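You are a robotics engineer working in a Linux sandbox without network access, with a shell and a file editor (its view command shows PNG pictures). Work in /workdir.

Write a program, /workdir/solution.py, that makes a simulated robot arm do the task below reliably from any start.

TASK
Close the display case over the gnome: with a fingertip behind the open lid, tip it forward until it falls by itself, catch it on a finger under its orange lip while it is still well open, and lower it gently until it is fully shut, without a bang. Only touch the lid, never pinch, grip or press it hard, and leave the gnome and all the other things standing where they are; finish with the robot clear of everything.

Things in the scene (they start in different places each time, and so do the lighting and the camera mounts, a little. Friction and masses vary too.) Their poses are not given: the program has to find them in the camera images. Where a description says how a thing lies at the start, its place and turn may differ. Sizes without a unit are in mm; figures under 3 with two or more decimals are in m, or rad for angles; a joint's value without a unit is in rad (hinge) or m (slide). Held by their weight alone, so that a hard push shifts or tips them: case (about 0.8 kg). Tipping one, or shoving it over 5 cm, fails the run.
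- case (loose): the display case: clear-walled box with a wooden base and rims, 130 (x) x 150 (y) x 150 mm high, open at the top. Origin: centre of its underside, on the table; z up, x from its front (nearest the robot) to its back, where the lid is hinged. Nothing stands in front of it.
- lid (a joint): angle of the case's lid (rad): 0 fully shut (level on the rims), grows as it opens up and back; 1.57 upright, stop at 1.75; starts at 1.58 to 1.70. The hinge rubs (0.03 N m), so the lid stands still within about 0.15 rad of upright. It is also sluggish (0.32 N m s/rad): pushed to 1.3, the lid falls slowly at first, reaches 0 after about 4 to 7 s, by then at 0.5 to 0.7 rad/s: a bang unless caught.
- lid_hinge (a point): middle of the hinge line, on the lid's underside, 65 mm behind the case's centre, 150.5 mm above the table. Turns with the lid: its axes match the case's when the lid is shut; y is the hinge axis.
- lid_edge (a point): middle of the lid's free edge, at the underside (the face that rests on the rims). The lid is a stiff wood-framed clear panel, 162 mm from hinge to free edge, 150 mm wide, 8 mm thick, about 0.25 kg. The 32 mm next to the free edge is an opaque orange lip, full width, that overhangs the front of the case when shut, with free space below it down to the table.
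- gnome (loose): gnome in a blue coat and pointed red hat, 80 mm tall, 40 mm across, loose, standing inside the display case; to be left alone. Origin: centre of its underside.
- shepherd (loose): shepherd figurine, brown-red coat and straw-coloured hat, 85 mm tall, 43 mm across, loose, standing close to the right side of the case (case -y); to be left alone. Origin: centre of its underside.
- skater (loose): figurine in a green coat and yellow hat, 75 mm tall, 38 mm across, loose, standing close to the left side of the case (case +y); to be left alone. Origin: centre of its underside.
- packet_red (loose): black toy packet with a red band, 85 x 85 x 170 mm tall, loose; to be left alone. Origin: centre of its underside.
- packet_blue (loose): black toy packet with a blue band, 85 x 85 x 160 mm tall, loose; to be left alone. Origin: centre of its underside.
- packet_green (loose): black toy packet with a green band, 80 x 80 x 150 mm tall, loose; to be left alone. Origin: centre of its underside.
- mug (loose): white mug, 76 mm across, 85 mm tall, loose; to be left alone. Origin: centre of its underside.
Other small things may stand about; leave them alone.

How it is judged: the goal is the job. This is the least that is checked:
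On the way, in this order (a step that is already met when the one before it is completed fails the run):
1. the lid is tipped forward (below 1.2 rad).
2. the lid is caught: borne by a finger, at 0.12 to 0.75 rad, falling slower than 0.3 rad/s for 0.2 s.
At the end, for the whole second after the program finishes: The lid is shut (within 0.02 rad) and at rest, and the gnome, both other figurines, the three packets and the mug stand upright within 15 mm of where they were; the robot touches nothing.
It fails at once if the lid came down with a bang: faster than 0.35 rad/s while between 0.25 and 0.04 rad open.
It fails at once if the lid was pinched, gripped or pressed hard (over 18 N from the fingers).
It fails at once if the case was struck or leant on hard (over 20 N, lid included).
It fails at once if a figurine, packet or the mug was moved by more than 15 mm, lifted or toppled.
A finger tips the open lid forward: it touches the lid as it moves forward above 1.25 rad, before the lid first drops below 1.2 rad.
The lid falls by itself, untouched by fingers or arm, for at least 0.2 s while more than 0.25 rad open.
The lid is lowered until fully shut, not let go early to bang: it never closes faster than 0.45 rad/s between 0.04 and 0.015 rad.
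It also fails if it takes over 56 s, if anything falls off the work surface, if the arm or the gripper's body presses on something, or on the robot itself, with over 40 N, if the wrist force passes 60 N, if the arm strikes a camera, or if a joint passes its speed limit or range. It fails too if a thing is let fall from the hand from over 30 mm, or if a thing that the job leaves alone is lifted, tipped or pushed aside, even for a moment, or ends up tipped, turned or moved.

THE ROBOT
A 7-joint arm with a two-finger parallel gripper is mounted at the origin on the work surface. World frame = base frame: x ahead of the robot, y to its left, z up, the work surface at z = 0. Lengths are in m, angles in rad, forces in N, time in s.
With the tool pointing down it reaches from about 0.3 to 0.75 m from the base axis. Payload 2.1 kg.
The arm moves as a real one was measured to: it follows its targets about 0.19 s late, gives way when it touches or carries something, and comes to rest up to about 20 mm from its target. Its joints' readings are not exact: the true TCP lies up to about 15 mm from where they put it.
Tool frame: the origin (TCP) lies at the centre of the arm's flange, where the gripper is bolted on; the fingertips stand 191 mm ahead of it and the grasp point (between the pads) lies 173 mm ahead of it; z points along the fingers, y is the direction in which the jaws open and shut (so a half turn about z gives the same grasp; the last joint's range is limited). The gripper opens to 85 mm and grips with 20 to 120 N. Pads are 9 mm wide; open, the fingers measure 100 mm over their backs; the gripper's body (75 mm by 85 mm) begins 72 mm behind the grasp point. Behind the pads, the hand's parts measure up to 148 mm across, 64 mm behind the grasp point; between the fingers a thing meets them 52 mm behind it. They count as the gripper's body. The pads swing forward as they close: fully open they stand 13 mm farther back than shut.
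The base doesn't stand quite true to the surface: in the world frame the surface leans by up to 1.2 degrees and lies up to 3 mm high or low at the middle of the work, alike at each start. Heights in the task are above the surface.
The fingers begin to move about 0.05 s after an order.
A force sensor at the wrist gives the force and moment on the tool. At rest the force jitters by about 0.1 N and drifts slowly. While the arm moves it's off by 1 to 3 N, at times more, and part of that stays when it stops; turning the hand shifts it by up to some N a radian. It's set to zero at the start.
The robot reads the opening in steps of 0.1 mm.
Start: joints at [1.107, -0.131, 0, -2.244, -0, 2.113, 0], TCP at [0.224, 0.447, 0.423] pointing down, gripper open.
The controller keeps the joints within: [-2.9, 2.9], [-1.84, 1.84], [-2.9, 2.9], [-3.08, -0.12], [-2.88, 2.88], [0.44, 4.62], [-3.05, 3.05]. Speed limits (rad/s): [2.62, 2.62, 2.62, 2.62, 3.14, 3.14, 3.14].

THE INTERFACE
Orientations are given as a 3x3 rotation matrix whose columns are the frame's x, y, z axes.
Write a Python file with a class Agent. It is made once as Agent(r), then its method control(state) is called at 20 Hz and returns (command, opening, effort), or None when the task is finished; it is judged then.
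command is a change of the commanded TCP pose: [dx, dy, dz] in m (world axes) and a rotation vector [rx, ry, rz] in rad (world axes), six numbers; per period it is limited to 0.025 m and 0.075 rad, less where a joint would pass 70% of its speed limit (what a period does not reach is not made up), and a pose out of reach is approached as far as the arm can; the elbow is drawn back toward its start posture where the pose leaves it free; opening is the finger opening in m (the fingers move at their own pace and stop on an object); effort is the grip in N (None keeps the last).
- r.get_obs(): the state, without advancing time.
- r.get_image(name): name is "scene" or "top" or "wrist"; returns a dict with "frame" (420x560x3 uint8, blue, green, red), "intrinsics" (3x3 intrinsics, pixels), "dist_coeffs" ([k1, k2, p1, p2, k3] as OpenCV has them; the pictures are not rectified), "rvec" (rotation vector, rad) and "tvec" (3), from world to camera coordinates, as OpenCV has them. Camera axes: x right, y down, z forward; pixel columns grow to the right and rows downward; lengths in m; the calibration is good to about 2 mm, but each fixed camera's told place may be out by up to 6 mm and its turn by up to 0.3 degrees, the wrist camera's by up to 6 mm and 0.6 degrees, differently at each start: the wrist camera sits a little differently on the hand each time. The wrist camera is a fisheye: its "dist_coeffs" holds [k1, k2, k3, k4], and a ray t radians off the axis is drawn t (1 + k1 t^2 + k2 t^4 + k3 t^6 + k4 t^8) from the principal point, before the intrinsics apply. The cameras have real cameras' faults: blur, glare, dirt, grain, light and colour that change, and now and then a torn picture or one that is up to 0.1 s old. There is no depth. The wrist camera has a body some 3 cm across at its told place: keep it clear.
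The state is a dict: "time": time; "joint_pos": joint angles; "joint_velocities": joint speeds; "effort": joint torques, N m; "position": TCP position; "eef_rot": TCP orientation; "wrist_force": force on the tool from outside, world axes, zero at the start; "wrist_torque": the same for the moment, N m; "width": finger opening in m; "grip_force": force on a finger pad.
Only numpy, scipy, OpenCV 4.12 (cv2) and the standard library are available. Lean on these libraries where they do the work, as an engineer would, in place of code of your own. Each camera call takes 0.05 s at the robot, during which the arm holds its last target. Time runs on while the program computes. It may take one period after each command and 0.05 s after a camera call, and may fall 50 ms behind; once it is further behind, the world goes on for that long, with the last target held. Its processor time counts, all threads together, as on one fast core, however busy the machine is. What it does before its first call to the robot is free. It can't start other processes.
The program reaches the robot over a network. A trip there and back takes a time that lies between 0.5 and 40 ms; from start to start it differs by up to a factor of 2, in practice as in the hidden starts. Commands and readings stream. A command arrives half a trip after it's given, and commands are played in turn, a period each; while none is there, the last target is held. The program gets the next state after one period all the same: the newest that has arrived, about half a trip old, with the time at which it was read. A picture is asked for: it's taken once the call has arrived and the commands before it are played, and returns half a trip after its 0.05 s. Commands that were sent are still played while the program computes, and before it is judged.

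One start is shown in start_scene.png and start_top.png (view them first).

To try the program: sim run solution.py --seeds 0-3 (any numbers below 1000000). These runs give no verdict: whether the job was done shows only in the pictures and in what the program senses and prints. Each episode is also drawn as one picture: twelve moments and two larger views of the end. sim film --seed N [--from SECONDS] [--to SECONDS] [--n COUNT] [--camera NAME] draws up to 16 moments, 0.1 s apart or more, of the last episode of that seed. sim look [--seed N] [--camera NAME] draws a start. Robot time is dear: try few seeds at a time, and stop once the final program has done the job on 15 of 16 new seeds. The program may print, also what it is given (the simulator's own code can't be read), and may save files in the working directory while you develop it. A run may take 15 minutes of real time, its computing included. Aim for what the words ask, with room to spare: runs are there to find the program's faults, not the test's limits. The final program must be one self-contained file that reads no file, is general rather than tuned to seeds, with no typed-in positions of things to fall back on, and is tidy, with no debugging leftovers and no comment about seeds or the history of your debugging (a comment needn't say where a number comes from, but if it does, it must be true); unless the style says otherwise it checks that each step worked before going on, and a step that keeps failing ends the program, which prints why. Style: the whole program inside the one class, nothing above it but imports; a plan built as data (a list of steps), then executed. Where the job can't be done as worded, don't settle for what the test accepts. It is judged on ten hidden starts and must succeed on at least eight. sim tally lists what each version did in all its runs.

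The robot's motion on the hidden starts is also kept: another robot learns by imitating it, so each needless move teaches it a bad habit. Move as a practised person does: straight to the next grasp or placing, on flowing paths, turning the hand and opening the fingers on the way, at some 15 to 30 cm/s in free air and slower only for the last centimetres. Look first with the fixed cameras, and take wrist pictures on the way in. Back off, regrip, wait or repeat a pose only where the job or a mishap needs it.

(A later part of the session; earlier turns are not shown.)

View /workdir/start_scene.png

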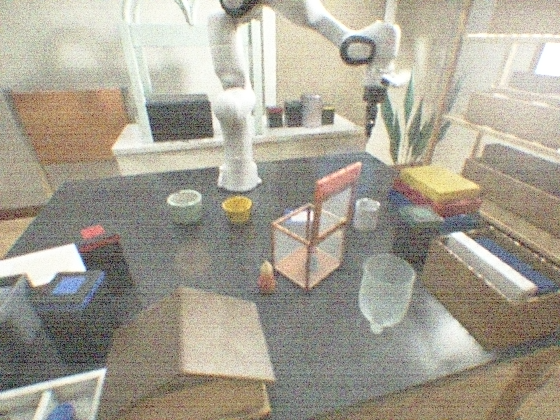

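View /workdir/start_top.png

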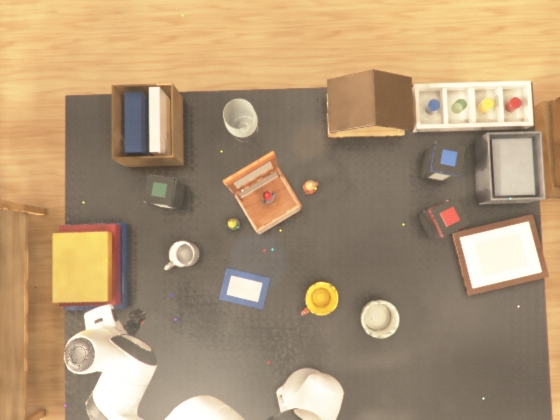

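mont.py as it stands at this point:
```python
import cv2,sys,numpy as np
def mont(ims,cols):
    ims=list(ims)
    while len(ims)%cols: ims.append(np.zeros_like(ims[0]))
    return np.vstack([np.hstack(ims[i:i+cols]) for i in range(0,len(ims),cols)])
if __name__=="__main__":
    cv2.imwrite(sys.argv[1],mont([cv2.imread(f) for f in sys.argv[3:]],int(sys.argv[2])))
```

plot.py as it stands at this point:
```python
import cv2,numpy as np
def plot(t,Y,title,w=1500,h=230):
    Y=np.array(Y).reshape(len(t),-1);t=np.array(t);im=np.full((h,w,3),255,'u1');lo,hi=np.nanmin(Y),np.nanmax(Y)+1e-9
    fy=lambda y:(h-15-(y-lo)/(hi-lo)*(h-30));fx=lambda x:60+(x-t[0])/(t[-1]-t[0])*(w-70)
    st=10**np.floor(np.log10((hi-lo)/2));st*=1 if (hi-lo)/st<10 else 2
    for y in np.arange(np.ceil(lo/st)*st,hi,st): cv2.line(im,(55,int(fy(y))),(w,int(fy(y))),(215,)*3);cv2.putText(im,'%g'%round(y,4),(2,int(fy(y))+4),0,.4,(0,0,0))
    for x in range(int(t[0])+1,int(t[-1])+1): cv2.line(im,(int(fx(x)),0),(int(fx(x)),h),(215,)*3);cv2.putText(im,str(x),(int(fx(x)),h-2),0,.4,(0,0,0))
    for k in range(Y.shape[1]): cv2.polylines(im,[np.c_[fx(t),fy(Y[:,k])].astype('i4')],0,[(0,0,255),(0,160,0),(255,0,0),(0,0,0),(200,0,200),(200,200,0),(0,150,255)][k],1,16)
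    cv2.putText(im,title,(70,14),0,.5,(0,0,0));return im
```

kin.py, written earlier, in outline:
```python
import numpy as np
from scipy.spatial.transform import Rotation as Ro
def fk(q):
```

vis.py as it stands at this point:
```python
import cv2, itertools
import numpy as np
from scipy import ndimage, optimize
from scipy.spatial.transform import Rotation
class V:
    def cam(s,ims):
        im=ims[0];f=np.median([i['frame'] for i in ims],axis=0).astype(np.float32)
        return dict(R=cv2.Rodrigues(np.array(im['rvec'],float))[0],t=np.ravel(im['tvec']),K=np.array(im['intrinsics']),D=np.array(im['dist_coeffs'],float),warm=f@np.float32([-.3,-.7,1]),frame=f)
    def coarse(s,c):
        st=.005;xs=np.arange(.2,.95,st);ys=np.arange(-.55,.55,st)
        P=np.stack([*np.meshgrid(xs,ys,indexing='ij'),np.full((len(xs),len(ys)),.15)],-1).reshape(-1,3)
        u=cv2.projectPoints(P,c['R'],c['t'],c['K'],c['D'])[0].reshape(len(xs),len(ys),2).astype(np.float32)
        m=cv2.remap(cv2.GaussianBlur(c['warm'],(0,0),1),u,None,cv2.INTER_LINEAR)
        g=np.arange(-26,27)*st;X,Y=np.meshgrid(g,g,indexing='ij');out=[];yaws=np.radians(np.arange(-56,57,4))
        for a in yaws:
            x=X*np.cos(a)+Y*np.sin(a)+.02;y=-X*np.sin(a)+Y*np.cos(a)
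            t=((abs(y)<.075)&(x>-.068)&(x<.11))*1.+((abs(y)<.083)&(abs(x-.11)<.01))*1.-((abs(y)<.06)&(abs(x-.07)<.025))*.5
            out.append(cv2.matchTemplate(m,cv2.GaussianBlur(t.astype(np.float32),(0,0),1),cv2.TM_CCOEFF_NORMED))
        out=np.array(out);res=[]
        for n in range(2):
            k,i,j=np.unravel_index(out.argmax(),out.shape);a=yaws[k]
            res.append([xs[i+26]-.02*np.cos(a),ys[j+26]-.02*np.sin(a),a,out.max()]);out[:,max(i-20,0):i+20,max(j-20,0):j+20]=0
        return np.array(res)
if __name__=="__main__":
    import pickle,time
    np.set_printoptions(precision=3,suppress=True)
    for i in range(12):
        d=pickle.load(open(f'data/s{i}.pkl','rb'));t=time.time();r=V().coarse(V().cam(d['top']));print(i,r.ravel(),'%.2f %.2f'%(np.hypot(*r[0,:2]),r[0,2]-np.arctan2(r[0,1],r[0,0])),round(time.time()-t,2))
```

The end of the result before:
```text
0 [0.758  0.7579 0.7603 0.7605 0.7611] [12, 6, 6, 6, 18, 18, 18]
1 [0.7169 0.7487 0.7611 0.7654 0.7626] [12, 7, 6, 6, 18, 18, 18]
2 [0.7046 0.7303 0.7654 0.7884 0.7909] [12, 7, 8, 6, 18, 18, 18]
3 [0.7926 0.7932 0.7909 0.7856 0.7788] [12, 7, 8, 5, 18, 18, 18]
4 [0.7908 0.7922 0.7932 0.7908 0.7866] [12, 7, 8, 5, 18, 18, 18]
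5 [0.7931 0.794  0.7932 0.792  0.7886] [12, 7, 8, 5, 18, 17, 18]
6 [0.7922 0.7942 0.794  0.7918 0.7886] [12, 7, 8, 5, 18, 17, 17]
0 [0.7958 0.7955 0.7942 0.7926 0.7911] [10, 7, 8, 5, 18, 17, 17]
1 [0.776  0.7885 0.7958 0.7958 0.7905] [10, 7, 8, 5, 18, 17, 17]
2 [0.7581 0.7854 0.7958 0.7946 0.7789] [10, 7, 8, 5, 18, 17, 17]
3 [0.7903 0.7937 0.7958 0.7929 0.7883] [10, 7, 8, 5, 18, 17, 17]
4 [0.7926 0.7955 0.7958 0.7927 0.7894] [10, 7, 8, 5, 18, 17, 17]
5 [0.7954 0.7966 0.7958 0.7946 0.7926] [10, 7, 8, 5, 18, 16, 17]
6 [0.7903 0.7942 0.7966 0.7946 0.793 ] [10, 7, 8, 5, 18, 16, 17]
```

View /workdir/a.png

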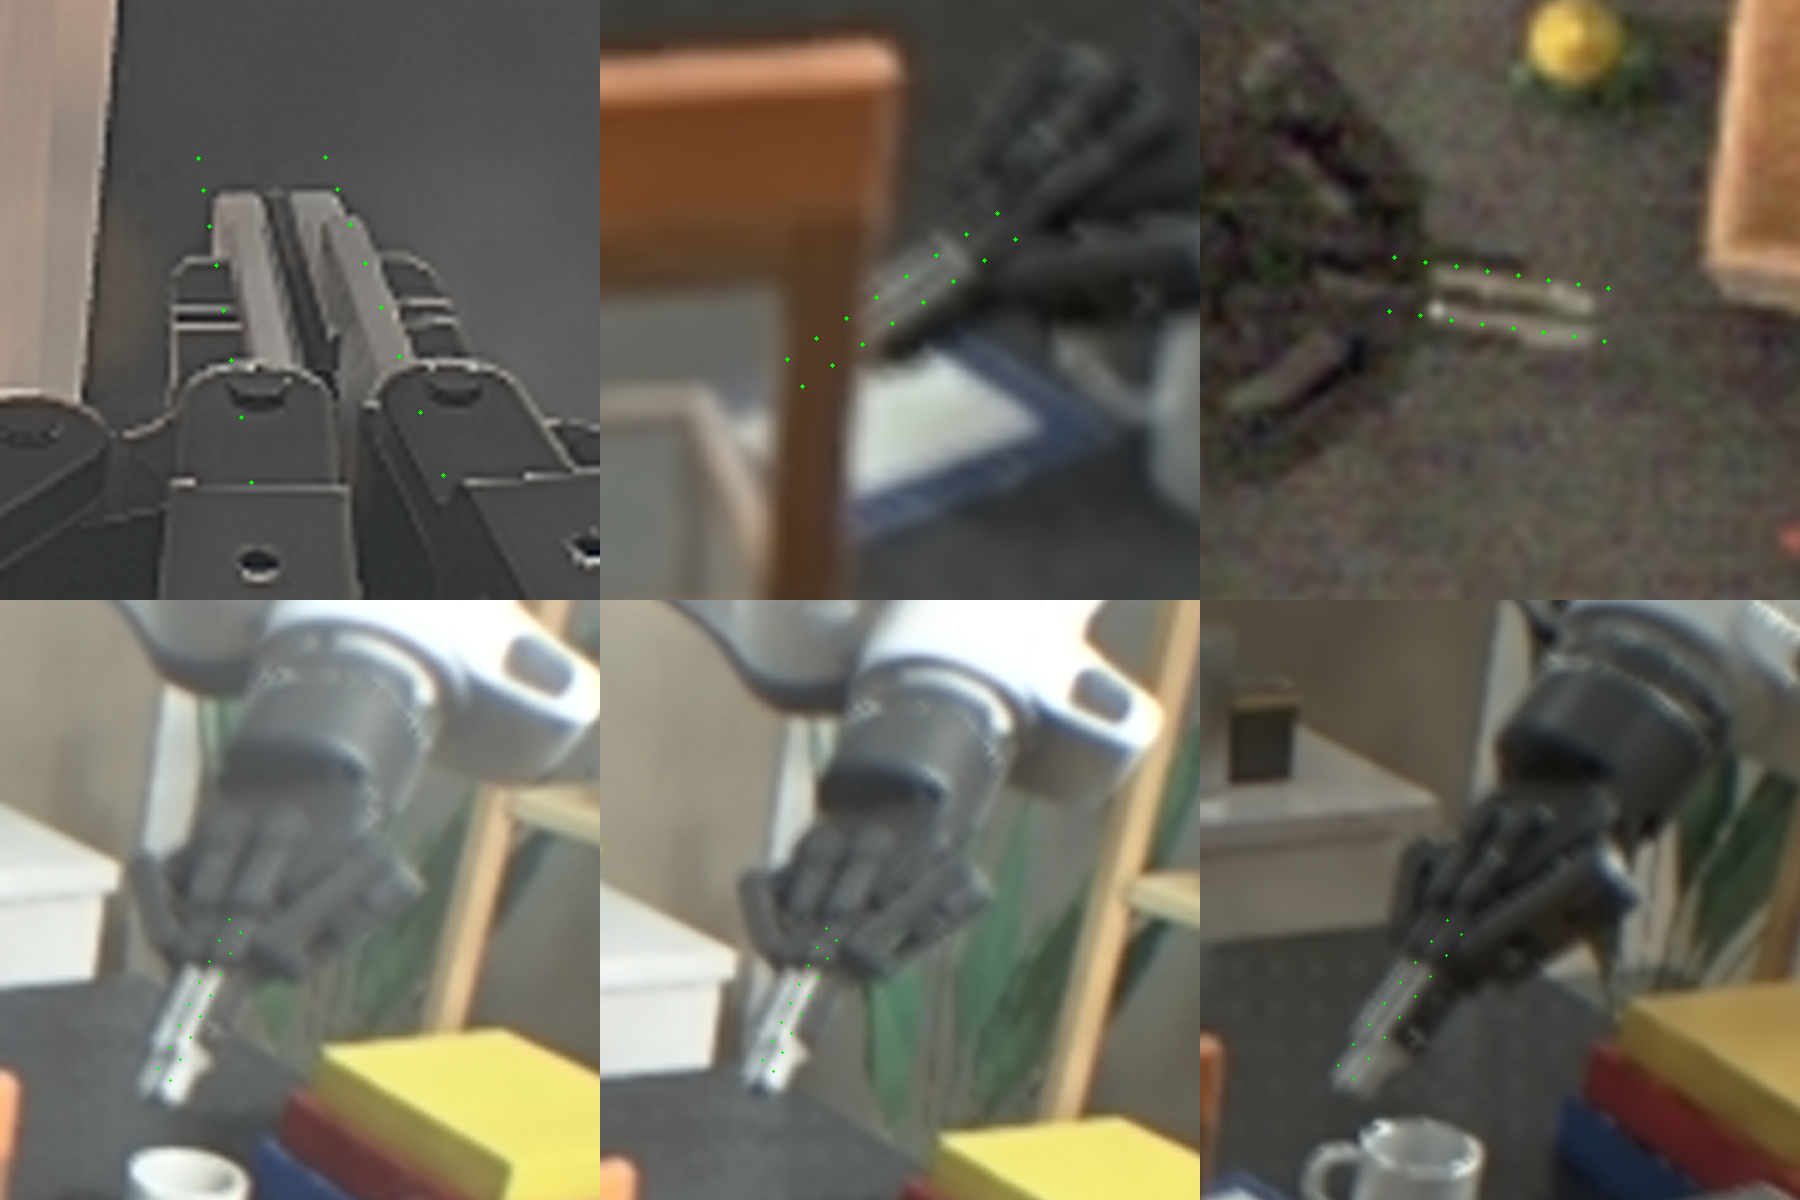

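```bash
cd /workdir; cat > solution.py <<'E'
import itertools
from types import SimpleNamespace

import cv2
import numpy as np
from scipy.interpolate import CubicSpline, make_interp_spline
from scipy.spatial.transform import Rotation


class Agent:
    """Tips the display case's lid forward, catches it under its lip and lowers it shut.

    The hand works from the case's left with its fingers shut, like one slanting finger. From the
    side it can lie flat enough to carry the lip without folding the elbow to its limit, and the
    wrist camera sees the whole case.

    The case frame has the case's axes and its origin over the case's centre, at hinge height.
    A "pose" is [x, y, z, roll, pitch, yaw] of that frame, followed by the lid's angle.
    """

    # Robot
    PERIOD = 0.05
    LAG = 0.24                # from giving a target to reading the arm there
    TOUCH = np.array([0.0, 0.0, 0.167])   # the point between the pads that paths are written for
    DOWN = Rotation.from_matrix([[0, 1, 0], [1, 0, 0], [0, 0, -1]])
    SLANT = 0.91              # of the fingers from the vertical
    REACH = 0.72              # of the flange from the base axis, with the hand slanted
    FORCE_LIMIT = 10.0
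    TRIES = 3

    # Case; wooden and orange parts as boxes (two opposite corners), the lid's from its hinge
    HINGE_HEIGHT = 0.1505
    HINGE = np.array([0.065, 0.0, 0.0])
    SIDE = 0.075
    CASE_BOXES = 1e-3 * np.array(
        [[(-65, -75, -150), (65, 75, -140)]]
        + [[(x, y, -150), (x + 7.5, y + 7.5, 0)] for x in (-65, 57.5) for y in (-75, 67.5)]
        + [[(x, -75, -6), (x + 8, 75, 0)] for x in (-65, 57)]
        + [[(-65, y, -6), (65, y + 8, 0)] for y in (-75, 67)])
    LID_BOXES = 1e-3 * np.array([
        [(-162, -75, 0), (-113, 75, 8)], [(-17, -75, 0), (0, 75, 8)],
        [(-130, -75, 0), (0, -58, 8)], [(-130, 58, 0), (0, 75, 8)]])

    # Lid angles
    TIP_ANGLE = 1.25
    FALLS_BELOW = 1.36
    CATCH_ANGLE = 0.60

    MIN_SUPPORT = 0.5         # share of the model's outline that must be seen for a fit to count

    def __init__(self, r):
        cv2.setNumThreads(1)
        self.robot = r
        self.build_model()
        self.state = None
        self.pose = None      # newest estimate, as the arm's own readings place the case
        self.frame = None     # case frame that the hand steers by; glides toward the estimate
        self.target = None    # commanded flange position and rotation
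        self.goal = None      # touch point and hand angles being steered to, in the case frame
        self.trail = []       # recent (time, wanted touch point)
        self.trim = np.zeros(3)
        self.force_zero = np.zeros(3)
        self.commands = self.run()

    def control(self, state):
        self.state = state
        try:
            return next(self.commands, None)
        except RuntimeError as reason:
            print(f"Stopped: {reason}")
            return None

    # ------------------------------------------------------------------ plan

    def make_plan(self):
        """The steps of the job. A waypoint is (seconds to get there, touch point, hand angles).

        Each step follows its path, with a wrist picture at each of the times in "looks", and is
        then checked. While the check fails, its "retry" path is followed.
        """
        def behind(angle, gap=0.0):
            """Fingertip on the back of the lid's top left corner, or a gap away from it."""
            return self.on_lid(angle, 0.157, 0.016 + gap)

        def under(angle):
            """Fingertip carrying the middle of the lip's left end."""
            return self.on_lid(angle, 0.144, 0.0) - (0.0075, 0.0, 0.0055)

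        opened, tipped, caught = self.pose[6], self.TIP_ANGLE, self.CATCH_ANGLE
        ready = behind(opened, 0.025)
        pushing = self.pushing_angles(ready)
        carrying = np.array([-self.SLANT, 0.0, 0.0])
        aside = np.array([0.0, 0.038, 0.028])
        halfway = (opened + tipped) / 2

        return [
            dict(name="reach behind the lid",
                 path=[(2.1, ready + (-0.025, 0.075, 0.005), pushing), (0.8, ready, pushing)],
                 looks=[2.1],
                 check=self.is_behind_lid,
                 retry=[(0.3, ready, pushing)]),
            dict(name="tip the lid forward",
                 path=[(0.8, behind(halfway), pushing), (0.6, behind(tipped), pushing)],
                 check=self.is_tipped,
                 retry=[(0.5, behind(tipped) + aside, pushing), (0.8, ready + aside, pushing),
                        (0.5, ready, pushing), (0.8, behind(halfway), pushing),
                        (0.7, behind(tipped - 0.08), pushing)]),
            dict(name="catch the lid",
                 path=[(0.45, behind(tipped - 0.06) + aside, 0.7 * pushing + 0.3 * carrying),
                       (0.35, under(0.90) + 0.7 * aside, 0.3 * pushing + 0.7 * carrying),
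                       (0.55, under(caught), carrying)],
                 check=self.is_caught,
                 retry=[(0.1, under(caught), carrying)]),
            dict(name="lower the lid",
                 path=[(0.5, under(caught - 0.07), carrying), (1.1, under(0.30), carrying),
                       (1.1, under(0.10), carrying), (1.1, under(-0.05), carrying),
                       (0.5, under(-0.10), carrying)],
                 check=self.is_shut,
                 retry=[(0.6, under(-0.15), carrying)]),
            dict(name="draw the hand back",
                 path=[(0.5, under(-0.10) + (0.0, 0.045, 0.005), carrying),
                       (0.5, under(-0.10) + (0.0, 0.090, 0.040), carrying)],
                 check=self.is_clear,
                 retry=[(0.3, under(-0.10) + (0.0, 0.090, 0.040), carrying)]),
        ]

    def on_lid(self, angle, radius, height):
        """A point level with the lid's left edge, by radius and height over the lid's underside."""
        return self.HINGE + Rotation.from_euler("y", angle).apply([-radius, self.SIDE, height])

    def pushing_angles(self, point):
        """Hand angles behind the lid: the wrist is swung toward the base as far as reach demands."""
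        for swing in np.arange(0.0, 0.55, 0.05):
            angles = np.array([-self.SLANT, -0.2, swing])
            touch, hand = self.to_world(np.r_[point, angles])
            if np.hypot(*(touch - hand.apply(self.TOUCH))[:2]) < self.REACH:
                break
        return angles

    def run(self):
        self.find_case()
        hand = Rotation.from_matrix(self.state["eef_rot"])
        in_case = Rotation.from_euler("xyz", self.frame[3:]).inv() * hand * self.DOWN.inv()
        self.target = (np.array(self.state["position"]), hand)
        self.goal = np.r_[self.finger_in_case(), in_case.as_euler("xyz")]

        for step in self.make_plan():
            for attempt in range(self.TRIES):
                yield from self.follow(step["retry" if attempt else "path"], step.get("looks", []))
                fault = yield from step["check"]()
                if fault is None:
                    break
            else:
                raise RuntimeError(f"could not {step['name']}: {fault}")

    # ------------------------------------------------------------------ checks
    # Each returns None if its step worked, or else what is wrong.

    def is_behind_lid(self):
        yield from self.hold(0.1)
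        angle = self.look(self.pose[6], 0.1)
        if angle is None:
            return "the wrist camera does not make out the case"
        x, _, z = self.finger_in_case() - self.HINGE
        if np.arctan2(z, -x) < angle:
            return "the finger is in front of the lid"
        return None

    def is_tipped(self):
        yield from self.hold(0.1)
        angle = self.look(self.FALLS_BELOW, 0.35)
        if angle is None:
            return "the wrist camera does not make out the lid"
        if angle > self.FALLS_BELOW:
            return f"it still stands at {angle:.2f} rad"
        return None

    def is_caught(self):
        """Watch the lid fall until it rests at the finger's height."""
        seen = []
        deadline = self.state["time"] + 4.0
        while self.state["time"] < deadline:
            yield from self.hold(0.1)
            angle = self.look(0.85, 0.5)
            if angle is None:
                continue
            now = self.state["time"]
            earlier = [a for t, a in seen if now - t > 0.15]
            seen.append((now, angle))
            if earlier and abs(earlier[-1] - angle) < 0.025 and abs(angle - self.CATCH_ANGLE) < 0.14:
                return None
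        return f"it did not come to rest on the finger (last seen at {self.pose[6]:.2f} rad)"

    def is_shut(self):
        yield from self.hold(0.05)
        angle = self.look(0.1, 0.15)
        if angle is None:
            return "the wrist camera does not make out the lid"
        if angle > 0.04:
            return f"it is still {angle:.2f} rad open"
        return None

    def is_clear(self):
        yield from self.hold(self.LAG)
        if self.finger_in_case()[1] < self.SIDE + 0.06:
            return "the finger is still close to the lid"
        return None

    # ------------------------------------------------------------------ motion

    def follow(self, path, looks):
        """Move along one spline through the waypoints, from rest to rest."""
        times = np.cumsum([0.0] + [seconds for seconds, _, _ in path])
        knots = [self.goal] + [np.r_[point, angles] for _, point, angles in path]
        spline = CubicSpline(times, knots, bc_type="clamped")
        look_ticks = [round(t / self.PERIOD) for t in looks]
        for tick in range(1, round(times[-1] / self.PERIOD) + 1):
            self.goal = spline(tick * self.PERIOD)
            yield self.steer()
            if tick in look_ticks:
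                self.look(self.pose[6], 0.0)

    def hold(self, seconds):
        for _ in range(round(seconds / self.PERIOD)):
            yield self.steer()

    def steer(self):
        """One command toward the goal, trimmed for the arm's friction and sag."""
        self.guard_force()
        self.frame += np.clip(0.2 * (self.pose[:6] - self.frame), -0.003, 0.003)
        touch, hand = self.to_world(self.goal)

        now = self.state["time"]
        self.trail = self.trail[-15:] + [np.r_[now, touch]]
        times, *axes = np.transpose(self.trail)
        error = [np.interp(now - self.LAG, times, axis) for axis in axes] - self.finger()
        self.trim = np.clip(self.trim + 0.1 * np.clip(error, -0.008, 0.008), -0.025, 0.025)

        position, rotation = self.target
        move = touch + self.trim - hand.apply(self.TOUCH) - position
        turn = (hand * rotation.inv()).as_rotvec()
        move /= max(1.0, np.linalg.norm(move) / 0.024)
        turn /= max(1.0, np.linalg.norm(turn) / 0.07)
        self.target = (position + move, Rotation.from_rotvec(turn) * rotation)
        return np.r_[move, turn], 0.0, 20.0

    def guard_force(self):
        """Stop on a push far above the lid's weight. The zero follows the sensor's drift."""
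        push = self.state["wrist_force"] - self.force_zero
        self.force_zero += 0.02 * push
        if np.linalg.norm(push) > self.FORCE_LIMIT:
            raise RuntimeError(f"the hand ran into something ({np.linalg.norm(push):.0f} N)")

    def to_world(self, goal):
        case = Rotation.from_euler("xyz", self.frame[3:])
        hand = case * Rotation.from_euler("xyz", goal[3:]) * self.DOWN
        return self.frame[:3] + case.apply(goal[:3]), hand

    def finger(self):
        return self.state["position"] + self.state["eef_rot"] @ self.TOUCH

    def finger_in_case(self):
        return Rotation.from_euler("xyz", self.pose[3:6]).inv().apply(self.finger() - self.pose[:3])

    # ------------------------------------------------------------------ seeing

    def find_case(self):
        """Locate the case and its open lid with the two fixed cameras."""
        spread = [0.02, 0.02, 0.004, 0.012, 0.012, 0.15, 0.06]
        for _ in range(2 * self.TRIES):
            views = [self.take("top"), self.take("scene")]
            x, y, yaw = self.search_table(views[0])
            guess = np.array([x, y, self.HINGE_HEIGHT, 0.0, 0.0, yaw, 1.64])
            pose, support = self.fit(views, guess, spread, 12)
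            if support > self.MIN_SUPPORT:
                self.pose, self.frame = pose, pose[:6].copy()
                return
        raise RuntimeError("the fixed cameras do not show an open display case")

    def look(self, angle, span):
        """Update the pose from a wrist picture, seeking the lid within span of the given angle.

        Returns the lid's angle, or None if the picture does not bear the model out.
        """
        view = self.take("wrist")
        guesses = [np.r_[self.pose[:6], a] for a in np.arange(angle - span, angle + span + 0.01, 0.03)]
        guess = max(guesses, key=lambda pose: self.lid_score(view, pose))
        pose, support = self.fit([view], guess, [0.02, 0.02, 0.02, 0.02, 0.02, 0.02, 0.05], 22)
        if support < self.MIN_SUPPORT:
            return None
        self.pose = pose
        return pose[6]

    def take(self, name):
        """A picture's calibration and its "warmth": high on wood and orange, low on grey."""
        image = self.robot.get_image(name)
        colour = cv2.GaussianBlur(np.float32(image["frame"]), (0, 0), 1.0)
        blue, green, red = cv2.split(colour)
        return SimpleNamespace(
            on_wrist=name == "wrist",
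            warmth=(red - 0.7 * green - 0.3 * blue) / np.sqrt(red + 20),
            rotation=cv2.Rodrigues(np.array(image["rvec"], float))[0],
            translation=np.array(image["tvec"], float).ravel(),
            intrinsics=np.array(image["intrinsics"], float),
            distortion=np.array(image["dist_coeffs"], float))

    def search_table(self, view):
        """Rough x, y and yaw: match the open case's shape from above to a map of the workspace."""
        cell, half = 0.005, 30
        xs, ys = np.arange(0.15, 0.95, cell), np.arange(-0.6, 0.6, cell)
        plane = np.stack(np.broadcast_arrays(xs[:, None], ys, self.HINGE_HEIGHT), axis=-1)
        table = self.sample(view, self.pixels(view, plane))
        u, v = cell * np.mgrid[-half:half + 1, -half:half + 1]
        matches = []
        for yaw in np.radians(np.arange(-60, 61, 4)):
            x = u * np.cos(yaw) + v * np.sin(yaw)
            y = abs(v * np.cos(yaw) - u * np.sin(yaw))
            body = (y < 0.075) & (x > -0.068) & (x < 0.11)
            lip = (y < 0.083) & (abs(x - 0.11) < 0.01)
            pane = (y < 0.06) & (abs(x - 0.07) < 0.025)
            shape = cv2.GaussianBlur(np.float32(1.0 * body + lip - 0.5 * pane), (0, 0), 1.0)
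            _, score, _, (j, i) = cv2.minMaxLoc(cv2.matchTemplate(table, shape, cv2.TM_CCOEFF_NORMED))
            matches.append((score, xs[i + half], ys[j + half], yaw))
        return max(matches)[1:]

    def fit(self, views, guess, spread, search):
        """Pull the model's outline onto the warm edges in the views, by Gauss-Newton steps.

        spread says how far each number of the guess may be out, search by how many pixels the
        outline may. Fixed cameras' pictures may also slide a little, for their calibration error.
        Returns the pose and the share of the outline found in the worst view.
        """
        start = np.r_[guess, np.zeros(2 * len(views))]
        prior = np.diag(1 / np.r_[spread, np.repeat([0.01 if v.on_wrist else 2.0 for v in views], 2)])
        values = start.copy()
        for iteration, reach in enumerate((6, 5, 4, 3, 2.5)):
            rows, misses, support = [prior], [prior @ (start - values)], []
            pose = values[:7]
            for k, view in enumerate(views):
                slide = slice(7 + 2 * k, 9 + 2 * k)
                index, points, normals = self.outline(view, pose)
                if len(index) < 30:
                    return guess, 0.0
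                shift = values[slide]
                if iteration == 0:
                    shifts = np.mgrid[-10:11, -10:11].reshape(2, -1).T * search / 10
                    scores = np.tanh(self.contrast(view, points[:, None] + shifts, normals))
                    shift = shifts[scores.sum(axis=0).argmax()]
                offsets, strengths = self.nearest_edges(view, points + shift, normals, reach)
                weights = 0.5 * np.clip(2 * strengths, 0, 1) * (1 - (offsets / reach) ** 2)
                support.append(np.mean((strengths > 0.2) & (abs(offsets) < 1.5)))

                jacobian = np.zeros((len(index), len(values)))
                jacobian[:, slide] = normals
                for j, nudge in enumerate(1e-4 * np.eye(7)):
                    moved = self.place(pose + nudge, self.edges[index, 0], self.lid_edges[index])
                    jacobian[:, j] = np.sum((self.pixels(view, moved) - points) * normals, axis=1) / 1e-4
                rows.append(jacobian * weights[:, None])
                misses.append((offsets + normals @ (shift - values[slide])) * weights)
            values += np.linalg.lstsq(np.vstack(rows), np.concatenate(misses), rcond=None)[0]
        return values[:7], min(support)

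    def lid_score(self, view, pose):
        """How well the lid's outline in this pose lies on warm edges."""
        index, points, normals = self.outline(view, pose)
        lid = self.lid_edges[index]
        if not lid.any():
            return 0.0
        return np.tanh(self.nearest_edges(view, points[lid], normals[lid], 4)[1]).mean()

    def nearest_edges(self, view, points, normals, reach):
        """Offset and strength of the best edge along each normal, nearer ones preferred."""
        offsets = np.arange(-reach, reach + 0.1, 0.25)
        rises = self.contrast(view, points[:, None] + normals[:, None] * offsets[:, None], normals)
        best = (rises * (1 - 0.3 * (offsets / reach) ** 2)).argmax(axis=1)
        return offsets[best], rises.max(axis=1)

    def contrast(self, view, points, normals):
        return self.sample(view, points + normals[:, None]) - self.sample(view, points - normals[:, None])

    @staticmethod
    def sample(view, points):
        return cv2.remap(view.warmth, np.float32(points), None, cv2.INTER_LINEAR,
                         borderMode=cv2.BORDER_REPLICATE)

    # ------------------------------------------------------------------ model of the case

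    def build_model(self):
        """The boxes' corners, and short segments spaced along their long edges."""
        boxes = np.r_[self.CASE_BOXES, self.LID_BOXES]
        self.corners = np.array([list(itertools.product(*box.T)) for box in boxes])
        self.lid_boxes = np.arange(len(boxes)) >= len(self.CASE_BOXES)
        edges, lid_edges = [], []
        for corners, of_lid in zip(self.corners, self.lid_boxes):
            for a, b in itertools.combinations(corners, 2):
                count = int(np.linalg.norm(b - a) / 0.009)
                if np.count_nonzero(b - a) == 1 and count > 2:
                    step = (b - a) / count
                    edges += [(a + (i + 0.5) * step, a + (i + 0.6) * step) for i in range(count)]
                    lid_edges += [of_lid] * count
        self.edges, self.lid_edges = np.array(edges), np.array(lid_edges)

    def place(self, pose, points, of_lid):
        """Model points in the world; those marked of_lid turn with the lid."""
        points = points.copy()
        points[of_lid] = points[of_lid] @ Rotation.from_euler("y", pose[6]).as_matrix().T + self.HINGE
        return points @ Rotation.from_euler("xyz", pose[3:6]).as_matrix().T + pose[:3]

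    def outline(self, view, pose):
        """The edge segments on the model's silhouette: their indices, pixels and inward normals."""
        corners = self.rays(view, self.place(pose, self.corners, self.lid_boxes))
        origin, scale = corners.min(axis=(0, 1)), 580 / np.ptp(corners, axis=(0, 1)).max()
        mask = np.zeros((600, 600), np.uint8)
        for box in (corners - origin) * scale + 10:
            cv2.fillConvexPoly(mask, cv2.convexHull(np.int32(16 * box)), 1, shift=4)

        edges = self.place(pose, self.edges, self.lid_edges)
        drawn = (self.rays(view, edges) - origin) * scale + 10
        across = 1.8 * self.normals(drawn)
        columns, rows = np.rint([drawn[:, 0] + across, drawn[:, 0] - across]).astype(int).T
        inward = mask[rows, columns] @ np.array([1, -1])

        segments = self.pixels(view, edges)
        u, v = segments[:, 0].T
        height, width = view.warmth.shape
        seen = (inward != 0) & (u > 3) & (u < width - 4) & (v > 3) & (v < height - 4)
        if view.on_wrist:
            seen &= v < 258 + 0.45 * abs(u - 308)   # the hand fills the wedge below this
        return np.flatnonzero(seen), segments[seen, 0], self.normals(segments[seen]) * inward[seen, None]

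    @staticmethod
    def normals(segments):
        along = segments[:, 1] - segments[:, 0]
        return along[:, ::-1] * (1, -1) / (np.linalg.norm(along, axis=1, keepdims=True) + 1e-12)

    @staticmethod
    def rays(view, points):
        local = points @ view.rotation.T + view.translation
        return local[..., :2] / np.maximum(local[..., 2:], 0.02)

    def pixels(self, view, points):
        if view.on_wrist:
            rays = self.rays(view, points).reshape(-1, 1, 2)
            pixels = cv2.fisheye.distortPoints(rays, view.intrinsics, view.distortion)
        else:
            pixels = cv2.projectPoints(points.reshape(-1, 3), view.rotation, view.translation,
                                       view.intrinsics, view.distortion)[0]
        return pixels.reshape(*points.shape[:-1], 2)
E
sed -i 's/CubicSpline, make_interp_spline/CubicSpline/' solution.py
cat > wrap.py <<'E'

import pickle
Base=Agent
class Agent(Base):
    def __init__(s,r):
        s.L=[];s.P=[];s.ims=[];s.marks=[]
        class R:
            def get_image(_,n):
                im=r.get_image(n);s.ims.append((n,im));return im
            def get_obs(_): return r.get_obs()
        super().__init__(R())
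    def fit(s,views,guess,*a):
        o=super().fit(views,guess,*a);s.P.append(dict(t=s.state['time'],ims=s.ims[-len(views):],guess=guess,pose=o[0].copy(),sup=o[1],step=len(s.marks),state=s.state));return o
    def follow(s,*a):
        s.marks.append(round(s.state['time'],2));yield from super().follow(*a)
    def control(s,st):
        o=super().control(st)
        if s.goal is not None:s.L.append(dict(st=st,goal=s.goal.copy(),fin=s.finger_in_case(),trim=s.trim.copy(),w=s.finger()))
        if o is None:
            k='%.4f'%abs(s.ims[0][1]['tvec'][0]*1000);print('KEY',k,s.marks)
            pickle.dump((s.L,s.P,s.marks),open(f'data/r_{k}.pkl','wb'))
        return o
E
cat > go.sh <<'E'
cat solution.py wrap.py > dev.py; sim run dev.py --seeds $1 | tee out.txt | grep -v -e printed: -e drawn | sed 's/(forces.*limit)//'
awk '/^seed .*: /{s=$2+0} /KEY/{system("mv data/r_"$2".pkl data/run"s".pkl")}' out.txt; grep drawn out.txt | tail -1
E
cat > an.py <<'E'
import pickle,sys,cv2,numpy as np
from solution import Agent
from mont import mont
from plot import plot
np.set_printoptions(precision=3,suppress=True,linewidth=170)
class R:
    def get_image(s,n):return s.im
r=R();A=Agent(r)
def view(n,im): r.im=im;return A.take(n)
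def draw(n,im,pose,txt,size=400):
    v=view(n,im);_,u,_=A.outline(v,pose);w=np.r_[u,[[310,300]]] if n=='wrist' else u;c=(w.min(0)+w.max(0))/2;k=size/(np.ptp(w,axis=0).max()+30);M=np.array([[k,0,size/2-k*c[0]],[0,k,size/2-k*c[1]]]);f=im['frame']
    if f.mean()<80:f=(255*(f/255)**.6).astype('u1')
    o=cv2.warpAffine(f,M,(size,size),flags=2)
    for p in u*k+M[:,2]:cv2.circle(o,tuple(np.rint(p).astype(int)),1,(0,255,0),-1)
    cv2.putText(o,txt,(4,size-8),0,.55,(0,255,255),2);return o
if __name__=="__main__":
  I=[];G=[]
  for s in sys.argv[1:]:
    L,P,m=pickle.load(open(f'data/run{s}.pkl','rb'));print(s,m)
    for p in P:
        print('  %d t%.2f'%(p['step'],p['t']),p['pose'],'g %.2f sup %.2f'%(p['guess'][6],p['sup']))
        if p['step']:I.append(draw(*p['ims'][0],p['pose'],'%s t%.1f a%.2f'%(s,p['t'],p['pose'][6]),360))
    t=np.array([l['st']['time'] for l in L])
    G+=[plot(t,[np.r_[l['fin'],l['goal'][:3]].clip(-.12,.2)*1e3 for l in L],'finger',h=330),plot(t,[l['st']['wrist_force'] for l in L],'F',h=170),plot(t,[l['trim']*1e3 for l in L],'trim',h=150),plot(t,np.linalg.norm(np.gradient([l['w'] for l in L],t,axis=0),axis=1)*1e3,'speed')]
  cv2.imwrite('a.png',mont(I,5));cv2.imwrite('b.png',np.vstack(G))
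E
python3 - <<'E'
from an import *
import kin
for i in range(12):
    d=pickle.load(open(f'data/s{i}.pkl','rb'));r.get_image=lambda n:d[n][1];A.find_case();print(A.pose)
for rr in(.45,.55,.6,.63,.65):
  for dy in(-.4,-.2,0,.4):
    A.pose=np.array([rr,0,.155,0,0,dy,1.7]);A.frame=A.pose[:6];_,p,a=A.make_plan()[0]['path'][-1];t,h=A.to_world(np.r_[p,a]);q,e,s,_=kin.ik(t-h.apply(A.TOUCH),h.as_matrix());print(rr,dy,a[2].round(2),q,round(e,3),round(s,3))
E
```

```text
[ 0.525 -0.028  0.153 -0.006 -0.028 -0.286  1.652]
[ 0.633  0.027  0.154 -0.016 -0.009  0.216  1.585]
[ 0.583  0.032  0.156 -0.006 -0.013 -0.102  1.655]
[ 0.585 -0.019  0.153 -0.014 -0.013  0.227  1.644]
[ 0.554 -0.071  0.158 -0.001 -0.017 -0.48   1.635]
[ 0.522 -0.04   0.155 -0.004 -0.01  -0.208  1.677]
[ 0.465  0.045  0.157 -0.009 -0.01   0.207  1.718]
[ 0.571  0.178  0.153 -0.014 -0.016  0.021  1.631]
[ 0.529  0.116  0.149 -0.017 -0.016  0.259  1.659]
[ 0.611 -0.026  0.157 -0.014 -0.009  0.144  1.619]
[ 0.572 -0.079  0.153 -0.009 -0.014 -0.213  1.621]
[ 0.505 -0.009  0.156 -0.009 -0.006 -0.173  1.664]
0.45 -0.4 0.0 [ 0.685  0.534 -0.428 -1.443 -0.571  1.437 -0.746] 0.0 0.137
0.45 -0.2 0.0 [ 0.766  0.405 -0.409 -1.632 -0.671  1.566 -0.765] 0.0 0.16
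0.45 0 0.0 [ 0.821  0.269 -0.373 -1.818 -0.781  1.681 -0.777] 0.0 0.182
0.45 0.4 0.0 [ 0.84  -0.017 -0.259 -2.179 -1.005  1.892 -0.812] 0.0 0.217
0.55 -0.4 0.2 [ 0.606  0.75  -0.442 -1.134 -0.583  1.536 -0.975] 0.0 0.097
0.55 -0.2 0.0 [ 0.635  0.767 -0.431 -1.098 -0.573  1.49  -0.957] 0.0 0.092
0.55 0 0.0 [ 0.731  0.577 -0.421 -1.408 -0.682  1.686 -0.951] 0.0 0.133
0.55 0.4 0.0 [ 0.821  0.24  -0.37  -1.885 -0.945  1.989 -0.945] 0.0 0.187
0.6 -0.4 0.5 [ 0.612  0.67  -0.45  -1.295 -0.682  1.844 -1.108] 0.0 0.118
0.6 -0.2 0.4 [ 0.662  0.596 -0.442 -1.409 -0.734  1.919 -1.101] 0.0 0.133
0.6 0 0.15 [ 0.692  0.628 -0.429 -1.348 -0.704  1.823 -1.068] 0.0 0.126
0.6 0.4 0.0 [ 0.788  0.382 -0.403 -1.709 -0.881  2.021 -1.029] 0.0 0.168
0.63 -0.4 0.5 [ 0.559  0.797 -0.447 -1.091 -0.63   1.801 -1.174] 0.0 0.091
0.63 -0.2 0.5 [ 0.63   0.626 -0.442 -1.377 -0.741  2.017 -1.176] 0.0 0.128
0.63 0 0.35 [ 0.673  0.577 -0.434 -1.448 -0.774  2.039 -1.155] 0.0 0.137
0.63 0.4 0.0 [ 0.759  0.472 -0.413 -1.59  -0.836  2.029 -1.084] 0.0 0.154
0.65 -0.4 0.5 [ 0.516  0.907 -0.448 -0.907 -0.588  1.752 -1.229] 0.001 0.066
0.65 -0.2 0.5 [ 0.598  0.701 -0.438 -1.261 -0.704  1.999 -1.219] 0.0 0.114
0.65 0 0.5 [ 0.648  0.543 -0.436 -1.513 -0.823  2.205 -1.223] 0.0 0.143
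0.65 0.4 0.0 [ 0.735  0.535 -0.416 -1.502 -0.803  2.029 -1.123] 0.0 0.144
```

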